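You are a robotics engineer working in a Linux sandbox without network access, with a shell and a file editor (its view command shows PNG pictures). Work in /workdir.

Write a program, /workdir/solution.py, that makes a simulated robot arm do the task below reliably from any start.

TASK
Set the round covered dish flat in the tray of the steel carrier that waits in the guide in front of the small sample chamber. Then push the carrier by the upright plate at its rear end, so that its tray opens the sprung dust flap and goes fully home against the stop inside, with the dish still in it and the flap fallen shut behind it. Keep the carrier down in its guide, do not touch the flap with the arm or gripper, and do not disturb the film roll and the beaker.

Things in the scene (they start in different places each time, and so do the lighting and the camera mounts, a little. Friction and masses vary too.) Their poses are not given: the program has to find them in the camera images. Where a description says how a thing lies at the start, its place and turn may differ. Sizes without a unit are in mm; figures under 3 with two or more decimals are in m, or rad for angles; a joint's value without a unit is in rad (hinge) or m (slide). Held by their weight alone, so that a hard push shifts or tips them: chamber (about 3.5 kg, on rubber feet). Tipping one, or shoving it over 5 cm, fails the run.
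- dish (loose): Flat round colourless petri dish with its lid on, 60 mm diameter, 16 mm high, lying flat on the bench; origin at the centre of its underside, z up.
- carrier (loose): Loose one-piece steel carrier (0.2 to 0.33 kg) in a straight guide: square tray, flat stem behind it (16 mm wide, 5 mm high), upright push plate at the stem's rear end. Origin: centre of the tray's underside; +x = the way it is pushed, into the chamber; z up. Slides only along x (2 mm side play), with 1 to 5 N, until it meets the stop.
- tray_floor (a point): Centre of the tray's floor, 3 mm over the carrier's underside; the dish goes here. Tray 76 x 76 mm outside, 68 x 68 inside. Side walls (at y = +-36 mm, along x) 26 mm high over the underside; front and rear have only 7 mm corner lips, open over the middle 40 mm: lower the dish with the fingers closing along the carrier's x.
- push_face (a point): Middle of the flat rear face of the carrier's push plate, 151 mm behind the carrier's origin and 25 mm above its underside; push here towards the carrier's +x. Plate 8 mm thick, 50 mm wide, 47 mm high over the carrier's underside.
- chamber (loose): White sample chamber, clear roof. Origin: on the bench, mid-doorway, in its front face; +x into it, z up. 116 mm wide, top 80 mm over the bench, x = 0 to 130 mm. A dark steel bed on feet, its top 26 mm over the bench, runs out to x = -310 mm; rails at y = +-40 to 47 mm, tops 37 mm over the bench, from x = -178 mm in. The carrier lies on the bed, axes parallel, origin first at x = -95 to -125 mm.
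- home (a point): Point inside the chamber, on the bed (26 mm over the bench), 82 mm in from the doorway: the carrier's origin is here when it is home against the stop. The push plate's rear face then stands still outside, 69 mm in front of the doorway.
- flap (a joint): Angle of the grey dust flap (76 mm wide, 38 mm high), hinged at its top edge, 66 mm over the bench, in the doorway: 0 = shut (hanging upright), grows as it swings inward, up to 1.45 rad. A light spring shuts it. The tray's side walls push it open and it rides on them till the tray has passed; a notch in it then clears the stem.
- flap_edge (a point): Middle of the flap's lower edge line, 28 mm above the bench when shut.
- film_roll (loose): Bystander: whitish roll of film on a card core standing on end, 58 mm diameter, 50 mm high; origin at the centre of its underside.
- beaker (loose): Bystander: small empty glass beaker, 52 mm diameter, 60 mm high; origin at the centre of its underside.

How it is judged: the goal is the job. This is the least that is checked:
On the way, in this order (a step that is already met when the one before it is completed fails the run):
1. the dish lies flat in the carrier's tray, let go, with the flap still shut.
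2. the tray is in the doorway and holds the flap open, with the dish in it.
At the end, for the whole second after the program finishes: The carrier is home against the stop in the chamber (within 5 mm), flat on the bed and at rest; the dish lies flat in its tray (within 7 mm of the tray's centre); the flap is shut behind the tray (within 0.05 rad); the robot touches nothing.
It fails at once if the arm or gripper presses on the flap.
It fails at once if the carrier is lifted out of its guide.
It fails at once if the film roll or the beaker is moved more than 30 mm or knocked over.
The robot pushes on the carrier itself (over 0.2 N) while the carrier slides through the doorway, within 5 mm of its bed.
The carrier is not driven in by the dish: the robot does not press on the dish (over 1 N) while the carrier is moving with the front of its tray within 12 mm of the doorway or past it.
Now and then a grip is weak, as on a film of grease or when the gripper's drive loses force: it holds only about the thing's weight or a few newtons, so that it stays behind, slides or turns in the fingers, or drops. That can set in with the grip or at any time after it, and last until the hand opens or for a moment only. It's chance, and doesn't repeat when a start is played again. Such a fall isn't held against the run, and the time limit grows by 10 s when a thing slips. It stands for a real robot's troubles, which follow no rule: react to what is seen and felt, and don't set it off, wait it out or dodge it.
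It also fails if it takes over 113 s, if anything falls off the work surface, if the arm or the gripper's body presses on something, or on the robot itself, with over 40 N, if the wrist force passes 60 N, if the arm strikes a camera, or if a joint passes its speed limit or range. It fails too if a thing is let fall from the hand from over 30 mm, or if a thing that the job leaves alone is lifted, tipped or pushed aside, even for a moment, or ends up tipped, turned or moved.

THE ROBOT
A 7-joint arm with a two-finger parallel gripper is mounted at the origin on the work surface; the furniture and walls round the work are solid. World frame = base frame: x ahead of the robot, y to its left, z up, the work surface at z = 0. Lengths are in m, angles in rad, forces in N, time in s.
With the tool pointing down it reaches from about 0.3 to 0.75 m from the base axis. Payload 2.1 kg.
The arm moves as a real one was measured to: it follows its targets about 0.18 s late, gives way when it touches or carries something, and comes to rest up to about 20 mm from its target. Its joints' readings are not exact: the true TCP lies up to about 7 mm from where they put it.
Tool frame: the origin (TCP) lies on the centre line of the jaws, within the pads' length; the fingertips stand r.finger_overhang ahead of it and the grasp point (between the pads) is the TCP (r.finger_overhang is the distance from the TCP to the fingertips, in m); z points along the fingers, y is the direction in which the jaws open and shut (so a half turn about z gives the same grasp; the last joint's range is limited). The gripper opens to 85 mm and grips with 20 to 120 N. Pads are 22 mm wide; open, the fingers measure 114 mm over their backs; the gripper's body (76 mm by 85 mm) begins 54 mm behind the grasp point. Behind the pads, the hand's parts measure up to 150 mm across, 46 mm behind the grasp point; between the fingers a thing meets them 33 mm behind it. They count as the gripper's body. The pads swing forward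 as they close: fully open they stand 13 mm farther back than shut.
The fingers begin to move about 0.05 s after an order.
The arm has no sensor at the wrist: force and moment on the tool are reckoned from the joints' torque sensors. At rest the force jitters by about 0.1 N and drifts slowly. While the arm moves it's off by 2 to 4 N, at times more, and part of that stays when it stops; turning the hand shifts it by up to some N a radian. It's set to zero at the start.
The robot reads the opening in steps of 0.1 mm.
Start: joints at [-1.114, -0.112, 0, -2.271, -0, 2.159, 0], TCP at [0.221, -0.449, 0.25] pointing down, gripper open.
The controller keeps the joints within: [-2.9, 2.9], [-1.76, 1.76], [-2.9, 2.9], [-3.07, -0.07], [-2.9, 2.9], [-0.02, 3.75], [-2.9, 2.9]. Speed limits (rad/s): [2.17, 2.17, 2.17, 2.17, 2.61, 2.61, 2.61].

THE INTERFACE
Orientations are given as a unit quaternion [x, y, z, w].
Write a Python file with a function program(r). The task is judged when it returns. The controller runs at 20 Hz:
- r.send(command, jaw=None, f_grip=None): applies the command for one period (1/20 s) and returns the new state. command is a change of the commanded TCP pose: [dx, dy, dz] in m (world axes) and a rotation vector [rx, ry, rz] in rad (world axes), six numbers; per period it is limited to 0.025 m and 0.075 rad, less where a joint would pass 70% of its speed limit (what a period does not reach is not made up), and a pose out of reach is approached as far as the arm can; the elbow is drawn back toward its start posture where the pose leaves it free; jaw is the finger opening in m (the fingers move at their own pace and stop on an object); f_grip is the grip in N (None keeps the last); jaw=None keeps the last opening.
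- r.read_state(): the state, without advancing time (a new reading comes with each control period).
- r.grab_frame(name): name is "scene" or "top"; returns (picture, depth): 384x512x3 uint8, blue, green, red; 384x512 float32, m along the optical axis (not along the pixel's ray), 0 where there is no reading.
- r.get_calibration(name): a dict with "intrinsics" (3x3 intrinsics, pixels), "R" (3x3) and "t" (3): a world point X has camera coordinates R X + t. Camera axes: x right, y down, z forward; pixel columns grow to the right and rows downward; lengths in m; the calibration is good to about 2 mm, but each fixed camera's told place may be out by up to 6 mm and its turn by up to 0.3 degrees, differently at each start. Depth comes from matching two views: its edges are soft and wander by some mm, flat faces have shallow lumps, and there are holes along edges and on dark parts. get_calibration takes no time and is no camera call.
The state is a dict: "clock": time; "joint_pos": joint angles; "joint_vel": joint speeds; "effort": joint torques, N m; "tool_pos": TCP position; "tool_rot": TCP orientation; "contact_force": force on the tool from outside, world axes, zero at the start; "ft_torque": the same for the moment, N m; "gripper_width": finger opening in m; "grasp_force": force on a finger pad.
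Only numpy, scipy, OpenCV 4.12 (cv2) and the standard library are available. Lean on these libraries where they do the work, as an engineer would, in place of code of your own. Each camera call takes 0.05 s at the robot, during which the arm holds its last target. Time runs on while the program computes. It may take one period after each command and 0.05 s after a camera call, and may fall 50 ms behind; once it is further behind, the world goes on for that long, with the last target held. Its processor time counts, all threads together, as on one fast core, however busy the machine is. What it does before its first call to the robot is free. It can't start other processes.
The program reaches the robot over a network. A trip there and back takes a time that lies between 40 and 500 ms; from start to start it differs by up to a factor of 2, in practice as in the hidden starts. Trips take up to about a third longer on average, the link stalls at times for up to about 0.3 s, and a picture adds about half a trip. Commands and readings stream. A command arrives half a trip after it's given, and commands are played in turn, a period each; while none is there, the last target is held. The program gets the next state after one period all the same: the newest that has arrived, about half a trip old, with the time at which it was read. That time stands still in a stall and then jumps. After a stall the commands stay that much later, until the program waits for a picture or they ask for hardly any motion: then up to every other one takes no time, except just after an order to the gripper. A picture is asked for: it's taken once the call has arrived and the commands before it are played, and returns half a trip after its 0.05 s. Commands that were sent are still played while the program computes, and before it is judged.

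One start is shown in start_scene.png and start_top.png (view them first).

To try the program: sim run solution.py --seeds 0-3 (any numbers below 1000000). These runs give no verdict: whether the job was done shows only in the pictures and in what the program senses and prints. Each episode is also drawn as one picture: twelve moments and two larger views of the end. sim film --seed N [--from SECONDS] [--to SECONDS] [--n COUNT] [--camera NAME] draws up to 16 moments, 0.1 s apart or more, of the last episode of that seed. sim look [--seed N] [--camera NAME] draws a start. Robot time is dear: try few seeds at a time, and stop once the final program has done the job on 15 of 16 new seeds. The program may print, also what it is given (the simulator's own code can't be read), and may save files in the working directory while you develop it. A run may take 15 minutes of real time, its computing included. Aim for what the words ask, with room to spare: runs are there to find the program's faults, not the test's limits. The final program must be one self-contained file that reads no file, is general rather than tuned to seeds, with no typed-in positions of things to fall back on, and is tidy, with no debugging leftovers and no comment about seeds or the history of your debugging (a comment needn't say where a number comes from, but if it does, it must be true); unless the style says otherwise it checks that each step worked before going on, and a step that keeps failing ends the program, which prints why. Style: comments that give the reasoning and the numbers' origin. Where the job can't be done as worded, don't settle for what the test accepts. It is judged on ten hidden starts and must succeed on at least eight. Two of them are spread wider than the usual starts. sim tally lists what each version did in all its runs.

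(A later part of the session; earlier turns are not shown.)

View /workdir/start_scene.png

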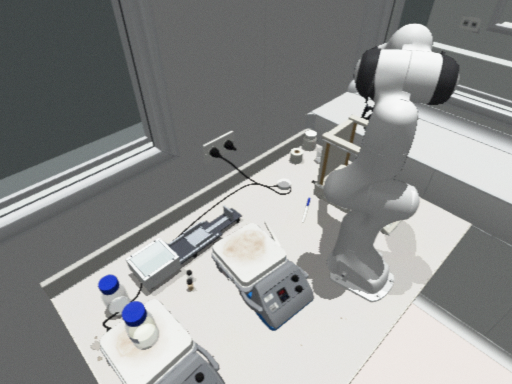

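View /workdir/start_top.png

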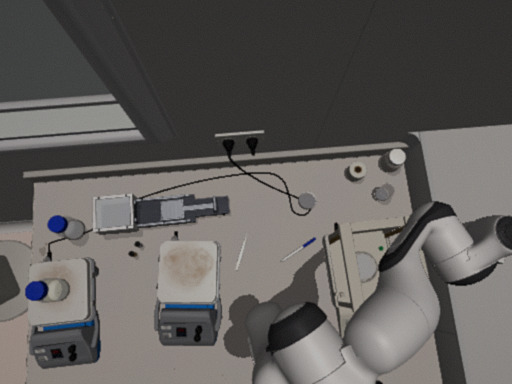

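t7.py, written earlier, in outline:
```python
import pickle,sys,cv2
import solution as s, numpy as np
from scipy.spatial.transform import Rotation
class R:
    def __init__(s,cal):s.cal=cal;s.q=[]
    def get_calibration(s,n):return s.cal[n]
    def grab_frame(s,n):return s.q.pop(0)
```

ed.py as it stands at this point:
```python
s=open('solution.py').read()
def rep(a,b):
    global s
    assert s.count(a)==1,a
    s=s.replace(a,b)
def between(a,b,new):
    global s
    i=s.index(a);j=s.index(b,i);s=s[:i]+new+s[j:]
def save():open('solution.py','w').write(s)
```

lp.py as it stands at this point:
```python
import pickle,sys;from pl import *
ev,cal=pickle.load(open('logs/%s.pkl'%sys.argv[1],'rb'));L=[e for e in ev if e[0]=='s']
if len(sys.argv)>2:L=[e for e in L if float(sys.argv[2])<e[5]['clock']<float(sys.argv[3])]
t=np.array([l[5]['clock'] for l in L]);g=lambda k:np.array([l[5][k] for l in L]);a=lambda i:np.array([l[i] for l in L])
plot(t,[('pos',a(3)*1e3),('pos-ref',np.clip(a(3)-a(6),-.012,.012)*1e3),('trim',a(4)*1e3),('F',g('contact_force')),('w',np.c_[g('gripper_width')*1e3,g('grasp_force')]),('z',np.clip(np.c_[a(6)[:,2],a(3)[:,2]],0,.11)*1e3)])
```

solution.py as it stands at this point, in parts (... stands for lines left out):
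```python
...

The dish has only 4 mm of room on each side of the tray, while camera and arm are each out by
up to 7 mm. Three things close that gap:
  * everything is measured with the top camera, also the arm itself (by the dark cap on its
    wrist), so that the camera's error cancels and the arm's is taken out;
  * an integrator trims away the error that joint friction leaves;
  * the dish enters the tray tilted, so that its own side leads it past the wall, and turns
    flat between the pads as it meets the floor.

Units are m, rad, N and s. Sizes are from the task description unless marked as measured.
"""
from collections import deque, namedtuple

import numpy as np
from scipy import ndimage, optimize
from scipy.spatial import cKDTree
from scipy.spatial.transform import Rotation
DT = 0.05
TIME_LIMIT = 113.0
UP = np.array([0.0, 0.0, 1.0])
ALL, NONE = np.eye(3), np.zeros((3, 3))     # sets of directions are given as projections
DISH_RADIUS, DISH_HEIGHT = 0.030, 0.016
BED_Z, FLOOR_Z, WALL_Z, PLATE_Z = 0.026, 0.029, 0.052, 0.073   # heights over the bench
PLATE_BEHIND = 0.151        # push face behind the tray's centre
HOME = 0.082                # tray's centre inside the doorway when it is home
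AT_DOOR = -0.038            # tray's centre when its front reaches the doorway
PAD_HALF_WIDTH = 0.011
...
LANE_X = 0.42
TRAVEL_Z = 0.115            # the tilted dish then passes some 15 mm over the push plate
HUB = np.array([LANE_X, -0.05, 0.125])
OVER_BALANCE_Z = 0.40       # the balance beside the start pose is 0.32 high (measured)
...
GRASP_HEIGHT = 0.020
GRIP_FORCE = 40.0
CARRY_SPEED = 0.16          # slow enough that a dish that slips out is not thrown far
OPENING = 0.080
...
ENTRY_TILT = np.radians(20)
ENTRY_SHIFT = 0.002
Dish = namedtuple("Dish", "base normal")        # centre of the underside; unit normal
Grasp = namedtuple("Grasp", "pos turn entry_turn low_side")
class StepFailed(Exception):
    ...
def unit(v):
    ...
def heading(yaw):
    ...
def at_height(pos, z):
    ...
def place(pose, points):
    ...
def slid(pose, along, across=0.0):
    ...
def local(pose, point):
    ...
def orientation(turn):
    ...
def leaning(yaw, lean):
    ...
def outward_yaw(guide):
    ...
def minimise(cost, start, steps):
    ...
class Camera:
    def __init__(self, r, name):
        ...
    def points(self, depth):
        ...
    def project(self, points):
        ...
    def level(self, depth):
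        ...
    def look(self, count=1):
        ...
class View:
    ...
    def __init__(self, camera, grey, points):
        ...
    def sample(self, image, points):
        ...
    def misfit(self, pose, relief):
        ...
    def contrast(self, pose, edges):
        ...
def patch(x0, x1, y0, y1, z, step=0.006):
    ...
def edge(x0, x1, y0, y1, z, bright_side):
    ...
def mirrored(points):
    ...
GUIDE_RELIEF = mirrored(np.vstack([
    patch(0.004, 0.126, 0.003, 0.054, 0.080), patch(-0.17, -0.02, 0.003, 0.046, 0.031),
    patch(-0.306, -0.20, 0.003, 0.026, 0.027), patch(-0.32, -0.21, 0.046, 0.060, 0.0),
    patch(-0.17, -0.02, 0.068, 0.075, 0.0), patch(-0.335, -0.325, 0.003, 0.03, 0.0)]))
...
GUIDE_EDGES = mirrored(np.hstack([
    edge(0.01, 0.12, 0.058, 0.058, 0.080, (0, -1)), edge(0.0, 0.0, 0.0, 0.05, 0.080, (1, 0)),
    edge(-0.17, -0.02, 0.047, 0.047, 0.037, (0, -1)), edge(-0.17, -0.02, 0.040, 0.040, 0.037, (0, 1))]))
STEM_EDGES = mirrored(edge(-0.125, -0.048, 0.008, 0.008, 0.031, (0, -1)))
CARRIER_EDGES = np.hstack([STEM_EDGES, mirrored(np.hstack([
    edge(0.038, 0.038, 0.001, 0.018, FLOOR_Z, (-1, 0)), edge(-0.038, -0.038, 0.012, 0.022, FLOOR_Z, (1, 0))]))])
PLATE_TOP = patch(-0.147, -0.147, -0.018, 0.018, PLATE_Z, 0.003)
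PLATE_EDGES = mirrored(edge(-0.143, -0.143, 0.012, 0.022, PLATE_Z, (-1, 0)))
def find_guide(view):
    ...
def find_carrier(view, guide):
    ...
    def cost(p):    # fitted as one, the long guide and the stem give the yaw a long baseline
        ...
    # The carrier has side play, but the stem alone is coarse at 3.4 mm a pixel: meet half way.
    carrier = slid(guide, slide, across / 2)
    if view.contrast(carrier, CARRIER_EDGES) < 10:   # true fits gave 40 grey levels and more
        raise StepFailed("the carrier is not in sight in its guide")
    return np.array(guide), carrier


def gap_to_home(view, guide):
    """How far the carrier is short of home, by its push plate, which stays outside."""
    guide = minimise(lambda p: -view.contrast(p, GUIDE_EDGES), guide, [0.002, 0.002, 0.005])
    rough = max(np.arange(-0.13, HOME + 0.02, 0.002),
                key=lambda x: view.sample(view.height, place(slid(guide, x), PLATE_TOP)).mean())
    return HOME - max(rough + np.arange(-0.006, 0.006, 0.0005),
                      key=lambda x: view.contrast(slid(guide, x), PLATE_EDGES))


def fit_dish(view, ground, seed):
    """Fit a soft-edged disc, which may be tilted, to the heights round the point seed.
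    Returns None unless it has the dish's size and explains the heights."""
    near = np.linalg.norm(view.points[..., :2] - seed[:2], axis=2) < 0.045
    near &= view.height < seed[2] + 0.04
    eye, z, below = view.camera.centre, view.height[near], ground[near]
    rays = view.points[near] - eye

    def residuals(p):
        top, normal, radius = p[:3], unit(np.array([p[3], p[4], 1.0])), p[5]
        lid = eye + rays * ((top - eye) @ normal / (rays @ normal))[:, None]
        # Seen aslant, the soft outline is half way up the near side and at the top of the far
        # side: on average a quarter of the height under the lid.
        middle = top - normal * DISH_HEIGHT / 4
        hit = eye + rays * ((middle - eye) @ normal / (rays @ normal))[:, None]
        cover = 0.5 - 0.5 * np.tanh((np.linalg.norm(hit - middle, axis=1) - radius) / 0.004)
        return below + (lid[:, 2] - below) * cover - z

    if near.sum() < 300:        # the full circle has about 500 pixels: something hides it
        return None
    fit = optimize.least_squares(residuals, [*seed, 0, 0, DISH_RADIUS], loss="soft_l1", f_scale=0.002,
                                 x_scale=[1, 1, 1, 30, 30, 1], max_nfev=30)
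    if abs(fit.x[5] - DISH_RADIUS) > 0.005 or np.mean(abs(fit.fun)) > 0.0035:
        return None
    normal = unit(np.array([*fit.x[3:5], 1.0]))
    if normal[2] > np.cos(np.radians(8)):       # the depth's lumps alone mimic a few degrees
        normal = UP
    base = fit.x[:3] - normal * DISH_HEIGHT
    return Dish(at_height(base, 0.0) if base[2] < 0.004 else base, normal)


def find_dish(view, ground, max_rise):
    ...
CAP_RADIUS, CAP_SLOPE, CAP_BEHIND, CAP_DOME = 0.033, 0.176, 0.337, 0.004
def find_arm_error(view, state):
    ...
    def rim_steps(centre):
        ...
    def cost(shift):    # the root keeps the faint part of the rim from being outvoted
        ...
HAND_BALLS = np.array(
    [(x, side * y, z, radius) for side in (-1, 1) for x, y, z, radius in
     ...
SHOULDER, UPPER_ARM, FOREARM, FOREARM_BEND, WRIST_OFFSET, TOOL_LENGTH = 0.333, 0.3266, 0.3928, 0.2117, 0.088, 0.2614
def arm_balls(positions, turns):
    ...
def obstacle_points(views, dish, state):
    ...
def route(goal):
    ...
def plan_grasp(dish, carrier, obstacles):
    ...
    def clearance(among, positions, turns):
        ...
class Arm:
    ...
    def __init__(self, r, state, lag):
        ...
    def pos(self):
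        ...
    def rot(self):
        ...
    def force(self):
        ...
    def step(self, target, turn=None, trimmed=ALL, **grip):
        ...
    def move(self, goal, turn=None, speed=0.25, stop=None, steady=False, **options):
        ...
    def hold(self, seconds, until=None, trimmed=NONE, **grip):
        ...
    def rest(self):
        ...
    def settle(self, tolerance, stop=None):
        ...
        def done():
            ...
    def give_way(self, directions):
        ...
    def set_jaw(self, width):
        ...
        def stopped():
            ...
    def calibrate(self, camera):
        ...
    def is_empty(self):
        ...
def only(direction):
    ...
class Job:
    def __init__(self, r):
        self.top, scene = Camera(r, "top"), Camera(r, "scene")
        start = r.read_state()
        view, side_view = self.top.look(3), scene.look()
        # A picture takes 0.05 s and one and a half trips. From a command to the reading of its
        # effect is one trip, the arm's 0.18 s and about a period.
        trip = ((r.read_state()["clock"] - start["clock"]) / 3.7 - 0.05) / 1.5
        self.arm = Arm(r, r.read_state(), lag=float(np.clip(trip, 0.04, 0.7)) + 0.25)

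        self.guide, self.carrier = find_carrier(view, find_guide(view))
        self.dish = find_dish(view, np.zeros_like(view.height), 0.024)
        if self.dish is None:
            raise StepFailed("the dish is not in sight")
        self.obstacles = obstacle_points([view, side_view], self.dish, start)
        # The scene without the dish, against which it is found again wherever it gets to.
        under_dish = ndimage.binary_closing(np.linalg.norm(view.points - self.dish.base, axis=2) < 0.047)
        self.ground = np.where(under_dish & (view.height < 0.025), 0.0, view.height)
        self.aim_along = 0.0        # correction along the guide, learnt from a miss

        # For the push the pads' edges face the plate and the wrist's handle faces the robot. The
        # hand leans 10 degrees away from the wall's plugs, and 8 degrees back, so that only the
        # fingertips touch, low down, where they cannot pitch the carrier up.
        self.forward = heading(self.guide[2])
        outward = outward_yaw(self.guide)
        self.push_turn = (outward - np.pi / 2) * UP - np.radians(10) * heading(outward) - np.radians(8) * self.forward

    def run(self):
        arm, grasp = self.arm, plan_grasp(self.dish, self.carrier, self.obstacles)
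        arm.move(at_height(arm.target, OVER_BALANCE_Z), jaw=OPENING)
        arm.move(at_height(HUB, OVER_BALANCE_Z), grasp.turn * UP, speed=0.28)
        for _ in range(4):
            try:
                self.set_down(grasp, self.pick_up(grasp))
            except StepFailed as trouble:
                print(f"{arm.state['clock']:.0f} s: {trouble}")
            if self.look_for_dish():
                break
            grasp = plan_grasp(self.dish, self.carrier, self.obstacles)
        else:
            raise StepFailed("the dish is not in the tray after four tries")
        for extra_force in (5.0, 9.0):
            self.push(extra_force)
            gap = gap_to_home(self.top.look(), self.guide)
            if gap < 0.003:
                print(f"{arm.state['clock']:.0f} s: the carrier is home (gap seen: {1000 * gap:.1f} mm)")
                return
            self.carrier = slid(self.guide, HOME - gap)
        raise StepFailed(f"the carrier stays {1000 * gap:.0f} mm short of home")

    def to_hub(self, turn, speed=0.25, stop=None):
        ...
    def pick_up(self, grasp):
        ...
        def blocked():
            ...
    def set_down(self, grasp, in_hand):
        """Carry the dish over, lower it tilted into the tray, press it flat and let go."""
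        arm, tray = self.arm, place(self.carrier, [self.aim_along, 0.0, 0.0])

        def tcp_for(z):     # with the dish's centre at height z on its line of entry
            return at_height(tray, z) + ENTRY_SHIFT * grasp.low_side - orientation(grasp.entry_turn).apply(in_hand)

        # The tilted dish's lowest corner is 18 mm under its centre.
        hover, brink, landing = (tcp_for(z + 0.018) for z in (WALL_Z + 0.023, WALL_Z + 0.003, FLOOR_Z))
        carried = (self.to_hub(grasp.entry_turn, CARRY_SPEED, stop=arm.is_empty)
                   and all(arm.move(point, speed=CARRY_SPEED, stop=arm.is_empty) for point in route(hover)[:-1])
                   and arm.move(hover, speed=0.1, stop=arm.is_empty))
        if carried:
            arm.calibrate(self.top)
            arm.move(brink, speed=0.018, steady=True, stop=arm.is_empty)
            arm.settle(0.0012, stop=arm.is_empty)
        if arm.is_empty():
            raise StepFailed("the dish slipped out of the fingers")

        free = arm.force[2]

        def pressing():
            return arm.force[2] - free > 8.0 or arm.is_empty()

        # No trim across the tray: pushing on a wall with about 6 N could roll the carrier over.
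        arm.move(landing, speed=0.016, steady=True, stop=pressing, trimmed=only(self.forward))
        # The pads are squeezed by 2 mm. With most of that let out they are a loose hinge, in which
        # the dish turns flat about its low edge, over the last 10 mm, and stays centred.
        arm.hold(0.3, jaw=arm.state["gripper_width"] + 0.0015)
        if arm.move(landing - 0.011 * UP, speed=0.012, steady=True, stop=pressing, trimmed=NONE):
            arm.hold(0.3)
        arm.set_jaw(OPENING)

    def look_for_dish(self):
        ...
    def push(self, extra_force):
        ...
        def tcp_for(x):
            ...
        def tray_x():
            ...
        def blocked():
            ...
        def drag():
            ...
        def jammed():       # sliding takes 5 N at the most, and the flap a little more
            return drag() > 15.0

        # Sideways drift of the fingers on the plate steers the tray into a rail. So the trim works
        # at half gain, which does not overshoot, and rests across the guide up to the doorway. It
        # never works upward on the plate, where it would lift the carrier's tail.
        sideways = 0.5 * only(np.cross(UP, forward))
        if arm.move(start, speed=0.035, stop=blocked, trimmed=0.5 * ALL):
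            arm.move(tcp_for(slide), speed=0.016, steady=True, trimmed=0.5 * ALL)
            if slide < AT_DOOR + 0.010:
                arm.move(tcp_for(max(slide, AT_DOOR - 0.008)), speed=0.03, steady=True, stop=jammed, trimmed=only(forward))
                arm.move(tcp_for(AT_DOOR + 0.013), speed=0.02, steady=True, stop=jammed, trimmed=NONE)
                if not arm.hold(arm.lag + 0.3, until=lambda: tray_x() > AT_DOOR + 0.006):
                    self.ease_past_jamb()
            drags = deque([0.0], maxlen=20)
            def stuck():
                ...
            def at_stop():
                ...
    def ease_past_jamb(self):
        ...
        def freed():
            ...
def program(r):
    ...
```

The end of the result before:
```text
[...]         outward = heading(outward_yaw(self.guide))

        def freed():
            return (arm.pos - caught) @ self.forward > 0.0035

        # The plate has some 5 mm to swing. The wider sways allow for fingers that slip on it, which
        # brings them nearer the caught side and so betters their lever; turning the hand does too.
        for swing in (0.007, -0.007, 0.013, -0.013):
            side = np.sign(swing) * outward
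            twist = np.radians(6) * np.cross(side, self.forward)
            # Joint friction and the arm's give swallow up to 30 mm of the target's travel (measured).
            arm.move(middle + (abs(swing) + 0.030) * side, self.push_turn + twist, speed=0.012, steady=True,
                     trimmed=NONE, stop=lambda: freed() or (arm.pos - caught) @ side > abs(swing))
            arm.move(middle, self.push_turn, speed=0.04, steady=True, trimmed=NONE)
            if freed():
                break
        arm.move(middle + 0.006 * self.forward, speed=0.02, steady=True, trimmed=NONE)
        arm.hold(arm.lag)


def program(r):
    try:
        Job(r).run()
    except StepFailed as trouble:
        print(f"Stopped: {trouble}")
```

```bash
cd /workdir; cat > t11.py <<'E'
from t7 import *
ims=[]
for k in sys.argv[1:]:
    V=load(k);g,c=s.find_carrier(V[0][0],s.find_guide(V[0][0]));looks=[v for v,st in V[1:] if st is None]
    ev,_=pickle.load(open('logs/%s.pkl'%k,'rb'));L=[e for e in ev if e[0]=='s'];T=np.array([e[2] for e in L]);P=np.array([e[3] for e in L]);ks=[]
    for i in range(25,len(L)):
        past=T[i-24:i+1][::-1];j=np.linalg.norm(past-P[i-1],axis=1).argmin()
        if 0<j<24 and np.linalg.norm(past[j-1]-past[j+1])>.02:ks.append(j)
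    old=[j for j in range(25) if np.allclose(T[60-j],L[60][6])]
    v=looks[-1];g2=s.minimise(lambda p:-v.contrast(p,s.GUIDE_EDGES),g,[.002,.002,.005])
    y,x=np.mgrid[.065:-.065:-.0005,-.09:.14:.0005];im=v.sample(v.grey,s.place(g2,np.dstack([x,y,0*x+.045])))
    m=im[60:200,240:420];im=np.clip((im-np.median(m))*6+128,0,255).astype('u1');im=cv2.cvtColor(im,8);cv2.circle(im,(344,130),60,(0,0,255));cv2.putText(im,k,(5,20),0,.6,(0,255,0));ims.append(im)
    # what else moved
    d=np.abs(v.height-V[0][0].height);P0=V[0][0].points;m=(P0[...,1]<-.08)&(P0[...,1]>-.5)&(P0[...,0]>.36)&(P0[...,0]<.57)&(V[0][0].height>.028)&(V[0][0].height<.07)&(v.height<.1)
    print(k,'lag',np.percentile(ks,[10,50,90]),old,'chamber moved',(g2-g)*[1e3,1e3,57.3],'bystander px',m.sum(),'changed',(d[m]>.015).sum())
while len(ims)%4:ims.append(0*ims[0])
cv2.imwrite('a.png',np.vstack([np.hstack(ims[i:i+4]) for i in range(0,len(ims),4)]))
E
python3 t11.py 18579 93349 67350 90583 4803
```

View /workdir/a.png

```text
18579 lag [ 9. 10. 10.] [9] chamber moved [ 0.187 -0.068  0.134] bystander px 519 changed 5
93349 lag [10.  11.  11.9] [10] chamber moved [0.246 0.005 0.023] bystander px 498 changed 10
67350 lag [10. 11. 13.] [11] chamber moved [ 0.501  0.03  -0.05 ] bystander px 487 changed 13
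90583 lag [10. 11. 15.] [10] chamber moved [0.161 0.073 0.117] bystander px 510 changed 17
4803 lag [11. 12. 15.] [11] chamber moved [ 0.177 -0.031  0.038] bystander px 430 changed 14
```

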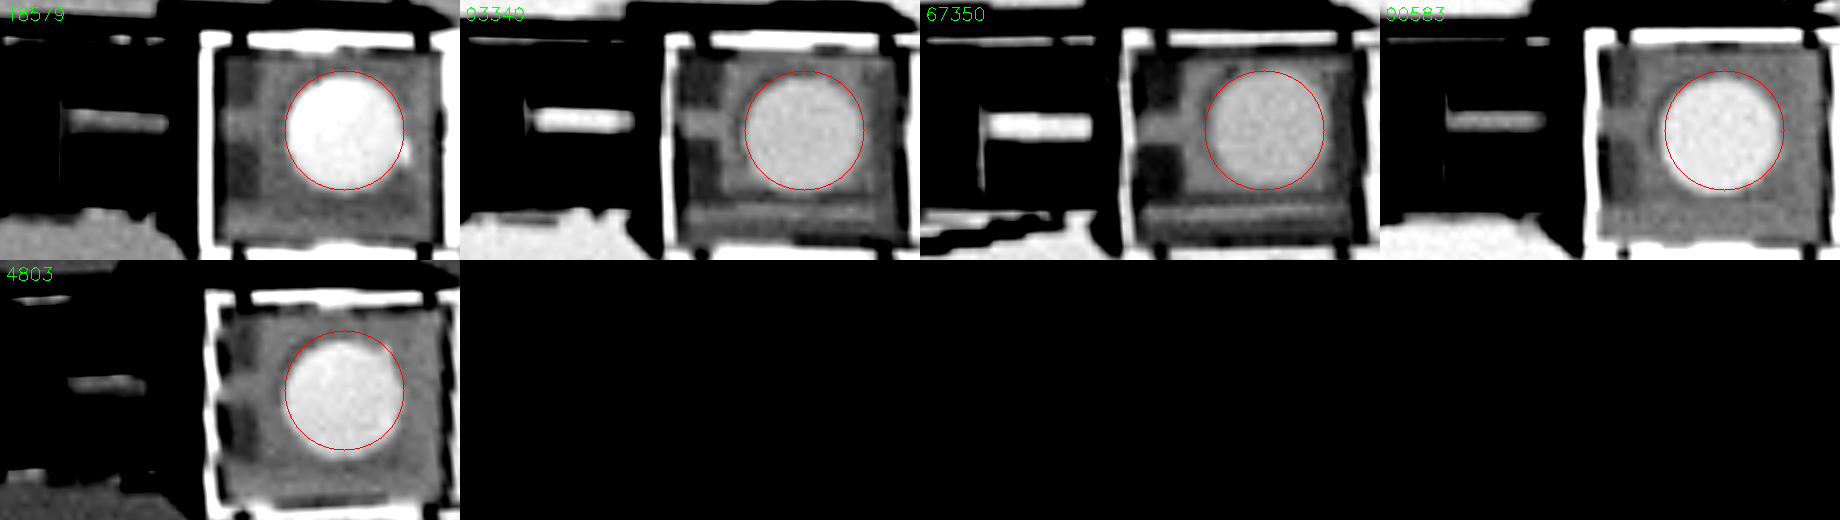

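```bash
cd /workdir; python3 - <<'E'
from ed import *
rep('''        # A picture takes 0.05 s and one and a half trips. From a command to the reading of its
        # effect is one trip, the arm's 0.18 s and about a period.
        trip = ((r.read_state()["clock"] - start["clock"]) / 3.7 - 0.05) / 1.5
''','''        # Each of the four pictures takes 0.05 s and 1.5 trips, and the state is half a trip old.
        # From a command to the reading of its effect is a trip, the arm's 0.18 s and a good period.
        trip = (r.read_state()["clock"] - start["clock"] - 4 * 0.05) / (4 * 1.5 - 0.5)
''')
rep('''def gap_to_home(view, guide):
    """How far the carrier is short of home, by its push plate, which stays outside."""
    guide = minimise(lambda p: -view.contrast(p, GUIDE_EDGES), guide, [0.002, 0.002, 0.005])
''','''def refind_guide(view, guide):
    return minimise(lambda p: -view.contrast(p, GUIDE_EDGES), guide, [0.002, 0.002, 0.005])


def gap_to_home(view, guide):
    """How far the carrier is short of home, by its push plate, which stays outside."""
''')
rep('''def fit_dish(''','''def look_through_roof(view, guide):
    """Check the inside of the chamber, in colour only, as the depth sees the roof.
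    Returns the dish's distance from home."""
    home = slid(guide, HOME)
    # An open flap would hide the stem just inside the doorway.
    if view.contrast(guide, mirrored(edge(0.018, 0.034, 0.008, 0.008, 0.031, (0, -1)))) < 2:
        raise StepFailed("the flap does not look shut")
    ring = np.array([heading(a) for a in np.linspace(0, 2 * np.pi, 48, endpoint=False)])
    rim = np.stack([ring * (DISH_RADIUS + d) + (FLOOR_Z + DISH_HEIGHT) * UP for d in (-0.003, 0.003)])
    x, y, _ = max(patch(-0.012, 0.012, -0.007, 0.007, 0.0, 0.001),
                  key=lambda p: view.contrast(slid(home, p[0], p[1]), rim))
    if view.contrast(slid(home, x, y), rim) < 2:
        raise StepFailed("the dish cannot be seen in the chamber")
    return np.hypot(x, y)


def fit_dish(''')
rep('''            gap = gap_to_home(self.top.look(), self.guide)
            if gap < 0.003:
                print(f"{arm.state['clock']:.0f} s: the carrier is home (gap seen: {1000 * gap:.1f} mm)")
''','''            view = self.top.look()
            self.guide = refind_guide(view, self.guide)
            gap = gap_to_home(view, self.guide)
            if gap < 0.003:     # 5 mm are allowed; at the stop this reads -0.5 to 2 mm
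                offset = look_through_roof(view, self.guide)
                print(f"{arm.state['clock']:.0f} s: the carrier is home (gap {1000 * gap:.1f} mm), "
                      f"the flap is down and the dish is {1000 * offset:.1f} mm from home")
''')
rep('''                arm.move(tcp_for(AT_DOOR + 0.013), speed=0.02, steady=True, stop=jammed, trimmed=NONE)
                if not arm.hold(arm.lag + 0.3, until=lambda: tray_x() > AT_DOOR + 0.006):
                    self.ease_past_jamb()
''','''                # Lean on the doorway until the tray is in, or stalls under about 7 N.
                for depth in (0.013, 0.019):
                    arm.move(tcp_for(AT_DOOR + depth), speed=0.02, steady=True, stop=jammed, trimmed=NONE)
                    entered = arm.hold(arm.lag + 0.2, until=lambda: tray_x() > AT_DOOR + 0.007)
                    if entered or drag() > 6.0:
                        break
                if not entered:
                    self.ease_past_jamb()
''')
rep('lower it tilted into the tray, press it flat and let go','lower it tilted into the tray, lay it flat and let go')
rep('turns\n    flat between the pads as it meets the floor.','turns\n    flat between the loosened pads as it meets the floor.\nThe doorway is tighter than the guide, so the tray often catches there and is eased past.')
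save()
E
cat > t12.py <<'E'
from t7 import *
for k in sys.argv[1:]:
    V=load(k);g,c=s.find_carrier(V[0][0],s.find_guide(V[0][0]));v=V[-1][0];g=s.refind_guide(v,g);e=s.mirrored(s.edge(0.018, 0.034, 0.008, 0.008, 0.031, (0, -1)))
    print(k,v.contrast(g,e),V[0][0].contrast(g,e),s.look_through_roof(v,g))
    try:s.look_through_roof(V[0][0],g)
    except s.StepFailed as x:print('   empty:',x)
E
python3 t12.py 18579 93349 67350 90583 4803; cat solution.py shim.py > dev.py; sim run dev.py --seeds 10-17 > o.txt; grep -v -e 'arm err' -e jaw -e drawn o.txt
```

```text
18579 6.329125815224486 0.6904380477070302 0.0022360679774997903
   empty: the flap does not look shut
93349 6.710639224060113 -1.8630727229386528 0.003
   empty: the flap does not look shut
67350 8.306657039151599 0.26798785935091884 0.0031622776601683785
   empty: the flap does not look shut
90583 3.2647223581349727 -0.6340020669497934 0.004242640687119285
   empty: the flap does not look shut
4803 7.405047034419855 4.012926526495033 0.005
   empty: the dish cannot be seen in the chamber
seed 10: ran (55.83 s, 0.49 s of it while the program computed)
  peaks (forces smoothed over 0.04 s; joint_speed as a share of its limit): {'wrist_N': 11.47, 'joint_speed': 0.45}
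  printed:
     dish [ 0.455 -0.263  0.   ] [0. 0. 1.] carrier [0.484 0.332 1.541] turn [  9.  -3. -20.] [-10.   0.  -2.]
    31 s: dish -2.3 mm along and -1.2 mm across from the tray's centre, flat in the tray
    41 s: the tray has caught at the doorway; easing it past
     t49.8 give way [483.8 361.9  61.2] off [  2.2 -14.4  -0. ] F [-0.  -6.2  2.7]
    54 s: the carrier is home (gap 1.5 mm), the flap is down and the dish is 3.6 mm from home
     log 89453
seed 11: ran (57.78 s, 0.74 s of it while the program computed)
  peaks (forces smoothed over 0.04 s; joint_speed as a share of its limit): {'wrist_N': 11.42, 'joint_speed': 0.41}
  printed:
     dish [ 0.413 -0.333  0.   ] [0. 0. 1.] carrier [0.438 0.327 1.525] turn [15. 13. 40.] [ 0. -0. -3.]
    33 s: dish -0.9 mm along and 4.7 mm across from the tray's centre, flat in the tray
    43 s: the tray has caught at the doorway; easing it past
     t51.4 give way [439.  367.5  60.8] off [  2.5 -15.9  -0.3] F [-1.1 -8.8  2.5]
    56 s: the carrier is home (gap -0.0 mm), the flap is down and the dish is 3.2 mm from home
     log 12729
seed 12: ran (74.11 s, 0.65 s of it while the program computed)
  peaks (forces smoothed over 0.04 s; joint_speed as a share of its limit): {'wrist_N': 15.27, 'joint_speed': 0.7}
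  printed:
     dish [ 0.457 -0.114  0.   ] [0. 0. 1.] carrier [0.478 0.24  1.542] turn [-15. -13.  40.] [ 0. -0. -2.]
    14 s: the dish slipped out of the fingers
    20 s: dish -352.8 mm along and 12.1 mm across from the tray's centre, not in the tray
     dish [ 0.456 -0.113  0.   ] [0. 0. 1.] carrier [0.478 0.24  1.542] turn [-15. -13.  40.] [ 0. -0. -2.]
    49 s: dish 0.3 mm along and 1.9 mm across from the tray's centre, flat in the tray
    59 s: the tray has caught at the doorway; easing it past
     t68.2 give way [477. 274.  62.] off [  0.9 -22.6   1. ] F [-2.4 -9.5  4.1]
    72 s: the carrier is home (gap 0.5 mm), the flap is down and the dish is 3.6 mm from home
     log 43995
seed 13: ran (56.1 s, 0.5 s of it while the program computed)
  peaks (forces smoothed over 0.04 s; joint_speed as a share of its limit): {'wrist_N': 13.25, 'joint_speed': 0.49}
  printed:
     dish [ 0.401 -0.3    0.   ] [0. 0. 1.] carrier [0.436 0.243 1.555] turn [20. -1. -3.] [ 0. -0. -1.]
    32 s: dish -1.7 mm along and 0.5 mm across from the tray's centre, flat in the tray
    42 s: the tray has caught at the doorway; easing it past
     t50.2 give way [436.6 285.6  61.4] off [  2.9 -17.3   0.3] F [ 0.1 -8.3  4.1]
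    54 s: the carrier is home (gap 0.5 mm), the flap is down and the dish is 0.0 mm from home
     log 26875
seed 14: ran (52.57 s, 0.45 s of it while the program computed)
  peaks (forces smoothed over 0.04 s; joint_speed as a share of its limit): {'wrist_N': 11.65, 'joint_speed': 0.49}
  printed:
     dish [ 0.396 -0.175  0.   ] [0. 0. 1.] carrier [0.481 0.291 1.647] turn [15.  1.  6.] [-5. -0.  4.]
    29 s: dish -1.2 mm along and 2.5 mm across from the tray's centre, flat in the tray
    39 s: the tray has caught at the doorway; easing it past
     t46.7 give way [479.2 314.9  61.5] off [  4.3 -14.6   0.4] F [ 1.  -7.1  1.1]
    51 s: the carrier is home (gap 1.0 mm), the flap is down and the dish is 1.0 mm from home
     log 12001
seed 15: ran (88.75 s, 0.74 s of it while the program computed)
  peaks (forces smoothed over 0.04 s; joint_speed as a share of its limit): {'wrist_N': 12.99, 'joint_speed': 0.58}
  printed:
     dish [ 0.487 -0.257  0.   ] [0. 0. 1.] carrier [0.481 0.3   1.529] turn [  0.   0. -29.] [-20.   1.  -2.]
    32 s: dish -5.0 mm along and -1.3 mm across from the tray's centre, flat in the tray
     dish [0.482 0.295 0.028] [0. 0. 1.] carrier [0.481 0.3   1.529] turn [ 0.  0. -2.] [-20.   1.  -2.]
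    65 s: dish -3.6 mm along and -2.8 mm across from the tray's centre, flat in the tray
    74 s: the tray has caught at the doorway; easing it past
     t82.7 give way [481.8 329.2  61.6] off [  2.6 -14.    0.4] F [ 0.3 -7.9  4.6]
    87 s: the carrier is home (gap 0.5 mm), the flap is down and the dish is 3.6 mm from home
     log 98333
seed 16: ran (56.96 s, 0.57 s of it while the program computed)
  peaks (forces smoothed over 0.04 s; joint_speed as a share of its limit): {'wrist_N': 11.79, 'joint_speed': 0.45}
  printed:
     dish [ 0.417 -0.289  0.   ] [0. 0. 1.] carrier [0.468 0.339 1.571] turn [15.  4. 14.] [-5. -0.  0.]
    32 s: dish -1.7 mm along and 4.2 mm across from the tray's centre, flat in the tray
    42 s: the tray has caught at the doorway; easing it past
     t50.7 give way [468.3 365.1  60.4] off [  3.4 -14.2  -0.7] F [-2.6 -8.4  1.1]
    55 s: the carrier is home (gap 0.5 mm), the flap is down and the dish is 3.6 mm from home
     log 53146
seed 17: ran (82.36 s, 0.7 s of it while the program computed)
  peaks (forces smoothed over 0.04 s; joint_speed as a share of its limit): {'wrist_N': 12.76, 'joint_speed': 0.39}
  printed:
     dish [ 0.397 -0.448  0.   ] [0. 0. 1.] carrier [0.472 0.204 1.573] turn [16. 19. 49.] [5. 0. 0.]
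    31 s: dish 0.8 mm along and 12.3 mm across from the tray's centre, not in the tray
     dish [0.46  0.205 0.042] [ 0.38 -0.03  0.92] carrier [0.472 0.204 1.574] turn [-3. -2.  0.] [-5. -0.  0.]
    58 s: dish -1.0 mm along and -5.0 mm across from the tray's centre, flat in the tray
    68 s: the tray has caught at the doorway; easing it past
     t76.6 give way [472.  243.   61.9] off [  3.3 -23.4   0.9] F [  2.  -10.8   5.6]
    80 s: the carrier is home (gap -0.0 mm), the flap is down and the dish is 6.1 mm from home
     log 90658
8 run
```

```bash
cd /workdir; grep -e '^seed.*ran' -e 'arm err' -e 'jaw' o.txt; python3 - <<'E'
import pickle,numpy as np,cv2,os
from scipy.spatial.transform import Rotation as Ro
ev,_=pickle.load(open('logs/43995.pkl','rb'));L=[e for e in ev if e[0]=='s']
lim=np.array([2.17]*4+[2.61]*3)
for e in L:
    v=abs(e[5]['joint_vel'])/lim
    if v.max()>.55:print(round(e[5]['clock'],2),e[1],v.argmax()+1,v.max().round(2),e[5]['joint_pos'].round(2))
out=[]
for k in (90658,98333,12729):
    os.system('python3 lp.py %d 19 29'%k);a=cv2.imread('p.png');out+=[a[220:440],a[660:880]]
cv2.imwrite('p.png',np.vstack(out))
E
```

View /workdir/p.png

```text
seed 10: ran (55.83 s, 0.49 s of it while the program computed)
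     t8.3 arm err [ 1.  -6.9  0.3] q [-0.55  0.32  0.03 -2.16 -0.03  2.29 -0.12]
     t11.5 jaw 0.0 pos [ 455.  -263.5   20. ] off [ 0.  -0.2  0. ] F [-0.5 -1.5  0.4]
     t20.2 arm err [ 3.6 -4.2  1.8] q [ 0.51  0.29  0.12 -2.23 -0.3   2.64  0.91]
     t25.5 jaw 0.08 pos [480.7 331.9  53.4] off [2.  0.3 5.2] F [ 0.4 -0.6  0.8]
seed 11: ran (57.78 s, 0.74 s of it while the program computed)
     t9.5 arm err [-3.6 -0.2 -0.4] q [-0.5   0.31 -0.07 -2.2  -0.42  2.34 -0.95]
     t12.6 jaw 0.0 pos [ 413.5 -333.7   19.4] off [ 0.6 -0.8 -0.6] F [ 2.6  0.8 -0.3]
     t21.9 arm err [-2.7 -1.6 -1. ] q [ 0.51  0.24  0.13 -2.27 -0.06  2.51  0.71]
     t27.3 jaw 0.08 pos [435.2 327.1  54.2] off [3.5 0.1 6.4] F [ 3.4 -0.9  2.9]
seed 12: ran (74.11 s, 0.65 s of it while the program computed)
     t9.2 arm err [-6.  -1.  -1.2] q [-0.23  0.07 -0.05 -2.6   0.82  2.73 -1.71]
     t12.2 jaw 0.0 pos [ 456.7 -114.1   19.9] off [-0.2  0.1 -0.1] F [-0.7 -1.1 -0.3]
     t14.3 jaw 0.08 pos [ 469.6 -119.8   90.9] off [ 31.1 -37.7 -29.1] F [ 0.  -0.   0.8]
     t27.9 arm err [-6.1 -1.1 -1.4] q [-0.13  0.08 -0.14 -2.59  0.83  2.73 -1.71]
     t31.1 jaw 0.0 pos [ 455.6 -112.5   19.7] off [-0.1  0.1 -0.3] F [-0.6  0.7 -0.2]
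     t38.7 arm err [-2.8 -2.  -0.7] q [ 0.27  0.24  0.18 -2.27 -0.08  2.53  0.5 ]
     t44.1 jaw 0.08 pos [487.8 240.1  53.3] off [2.5 0.7 5.7] F [ 0.2 -0.1 -0.1]
seed 13: ran (56.1 s, 0.5 s of it while the program computed)
     t8.6 arm err [-1.6 -0.2  0.3] q [-0.56  0.34 -0.02 -2.12 -0.18  2.13 -0.39]
     t11.8 jaw 0.0 pos [ 401.  -300.4   19.4] off [ 0.2 -0.8 -0.6] F [ 2.8 -2.2  0.9]
     t20.0 arm err [1.1 1.3 0.1] q [ 0.35  0.12  0.16 -2.43 -0.03  2.54  0.53]
     t26.8 jaw 0.08 pos [434.3 243.6  55.4] off [2.5 0.3 7.5] F [ 1.1 -0.1  2.1]
seed 14: ran (52.57 s, 0.45 s of it while the program computed)
     t8.1 arm err [ 0.9  5.9 -1.3] q [-0.42  0.14  0.05 -2.42 -0.15  2.31 -0.35]
     t11.2 jaw 0.0 pos [ 395.8 -175.1   19.4] off [ 0.1 -0.3 -0.6] F [-1.   1.  -1.7]
     t18.8 arm err [0.  6.9 0.7] q [ 0.41  0.23  0.13 -2.3  -0.14  2.61  0.56]
     t24.1 jaw 0.08 pos [478.  290.8  51.6] off [1.5 0.6 4. ] F [1.1 1.5 1.6]
seed 15: ran (88.75 s, 0.74 s of it while the program computed)
     t8.6 arm err [ 2.  -0.4 -0.2] q [-0.54  0.29  0.05 -2.24 -0.01  2.51  0.04]
     t11.8 jaw 0.0 pos [ 487.3 -257.    19.3] off [ 0.2 -0.3 -0.7] F [-0.8 -0.1  2.1]
     t20.3 arm err [ 3.3  1.4 -0.3] q [ 0.18  0.25  0.38 -2.36 -0.83  2.76  1.34]
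     t27.1 jaw 0.08 pos [473.5 299.   53. ] off [-2.4 -1.4  5.6] F [-1.2 -0.8  3.5]
     t39.0 arm err [ 3.2 -0.2 -0.1] q [ 0.49  0.31  0.05 -2.2  -0.02  2.5   0.58]
     t43.4 jaw 0.0 pos [483.3 295.6  46.7] off [ 1.5  0.7 -1.6] F [-2.6  0.9  2.8]
     t52.5 arm err [3.2 1.3 0.6] q [ 0.36  0.22  0.2  -2.38 -0.76  2.78  1.3 ]
     t59.3 jaw 0.08 pos [478.3 301.3  51.9] off [ 1.6 -1.3  3.9] F [-0.1 -0.5  1.3]
seed 16: ran (56.96 s, 0.57 s of it while the program computed)
     t9.0 arm err [-4.   0.1 -1.2] q [-0.52  0.29 -0.02 -2.21 -0.22  2.28 -0.62]
     t12.2 jaw 0.0 pos [ 417.7 -290.3   19.4] off [ 0.5 -1.1 -0.6] F [-0.2  1.8  1.6]
     t21.1 arm err [-2.5 -0.5 -0.9] q [ 0.52  0.29  0.12 -2.21 -0.16  2.56  0.75]
     t26.8 jaw 0.08 pos [465.2 338.9  53.1] off [1.6 0.4 5.3] F [3.5 1.5 1.4]
seed 17: ran (82.36 s, 0.7 s of it while the program computed)
     t9.8 arm err [-3.2 -0.6  1.3] q [-0.58  0.43 -0.15 -2.04 -0.55  2.37 -1.15]
     t13.0 jaw 0.0 pos [ 397.1 -447.8   19.6] off [ 0.   0.1 -0.4] F [-0.3 -1.7  1.8]
     t22.4 arm err [-2.2  1.   1.1] q [ 0.29  0.2   0.11 -2.3   0.02  2.43  0.36]
     t26.6 jaw 0.08 pos [469.1 204.3  78.4] off [ 2.4  0.2 19.9] F [-2.5 -1.6 12.3]
     t38.2 arm err [-1.4  1.1  1. ] q [ 0.32  0.18  0.08 -2.43 -0.    2.66  0.38]
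     t40.7 jaw 0.0 pos [468.3 204.7  58.9] off [ 0.7  0.5 -1.4] F [-0.5  0.6  1.3]
     t48.3 arm err [-1.9  1.3  1.1] q [ 0.32  0.16  0.08 -2.42 -0.08  2.66  0.45]
     t53.5 jaw 0.08 pos [481. 204.  48.] off [ 1.  -0.1  3.1] F [-1.2  0.1  3.6]
5.97 pick_up 6 0.55 [-0.31 -0.44  0.13 -2.52  0.2   2.17 -0.99]
6.03 pick_up 6 0.57 [-0.3  -0.42  0.11 -2.57  0.23  2.24 -1.01]
6.08 pick_up 6 0.56 [-0.28 -0.4   0.1  -2.62  0.27  2.33 -1.05]
6.12 pick_up 6 0.55 [-0.27 -0.39  0.08 -2.66  0.3   2.39 -1.09]
34.0 set_down 7 0.6 [-0.29 -0.13  0.15 -2.73  0.63  2.71 -1.31]
34.05 set_down 7 0.66 [-0.3  -0.13  0.16 -2.73  0.59  2.71 -1.23]
34.1 set_down 7 0.68 [-0.31 -0.13  0.17 -2.73  0.54  2.71 -1.14]
34.15 set_down 7 0.69 [-0.33 -0.13  0.19 -2.73  0.49  2.71 -1.05]
34.21 set_down 7 0.7 [-0.34 -0.13  0.21 -2.73  0.44  2.7  -0.95]
34.25 set_down 7 0.7 [-0.35 -0.13  0.22 -2.73  0.4   2.69 -0.87]
34.31 set_down 7 0.7 [-0.37 -0.13  0.24 -2.72  0.35  2.68 -0.76]
34.36 set_down 7 0.69 [-0.38 -0.13  0.26 -2.71  0.3   2.66 -0.67]
34.41 set_down 7 0.65 [-0.39 -0.13  0.27 -2.71  0.26  2.64 -0.58]
34.45 set_down 7 0.61 [-0.4  -0.13  0.28 -2.7   0.23  2.63 -0.52]
```

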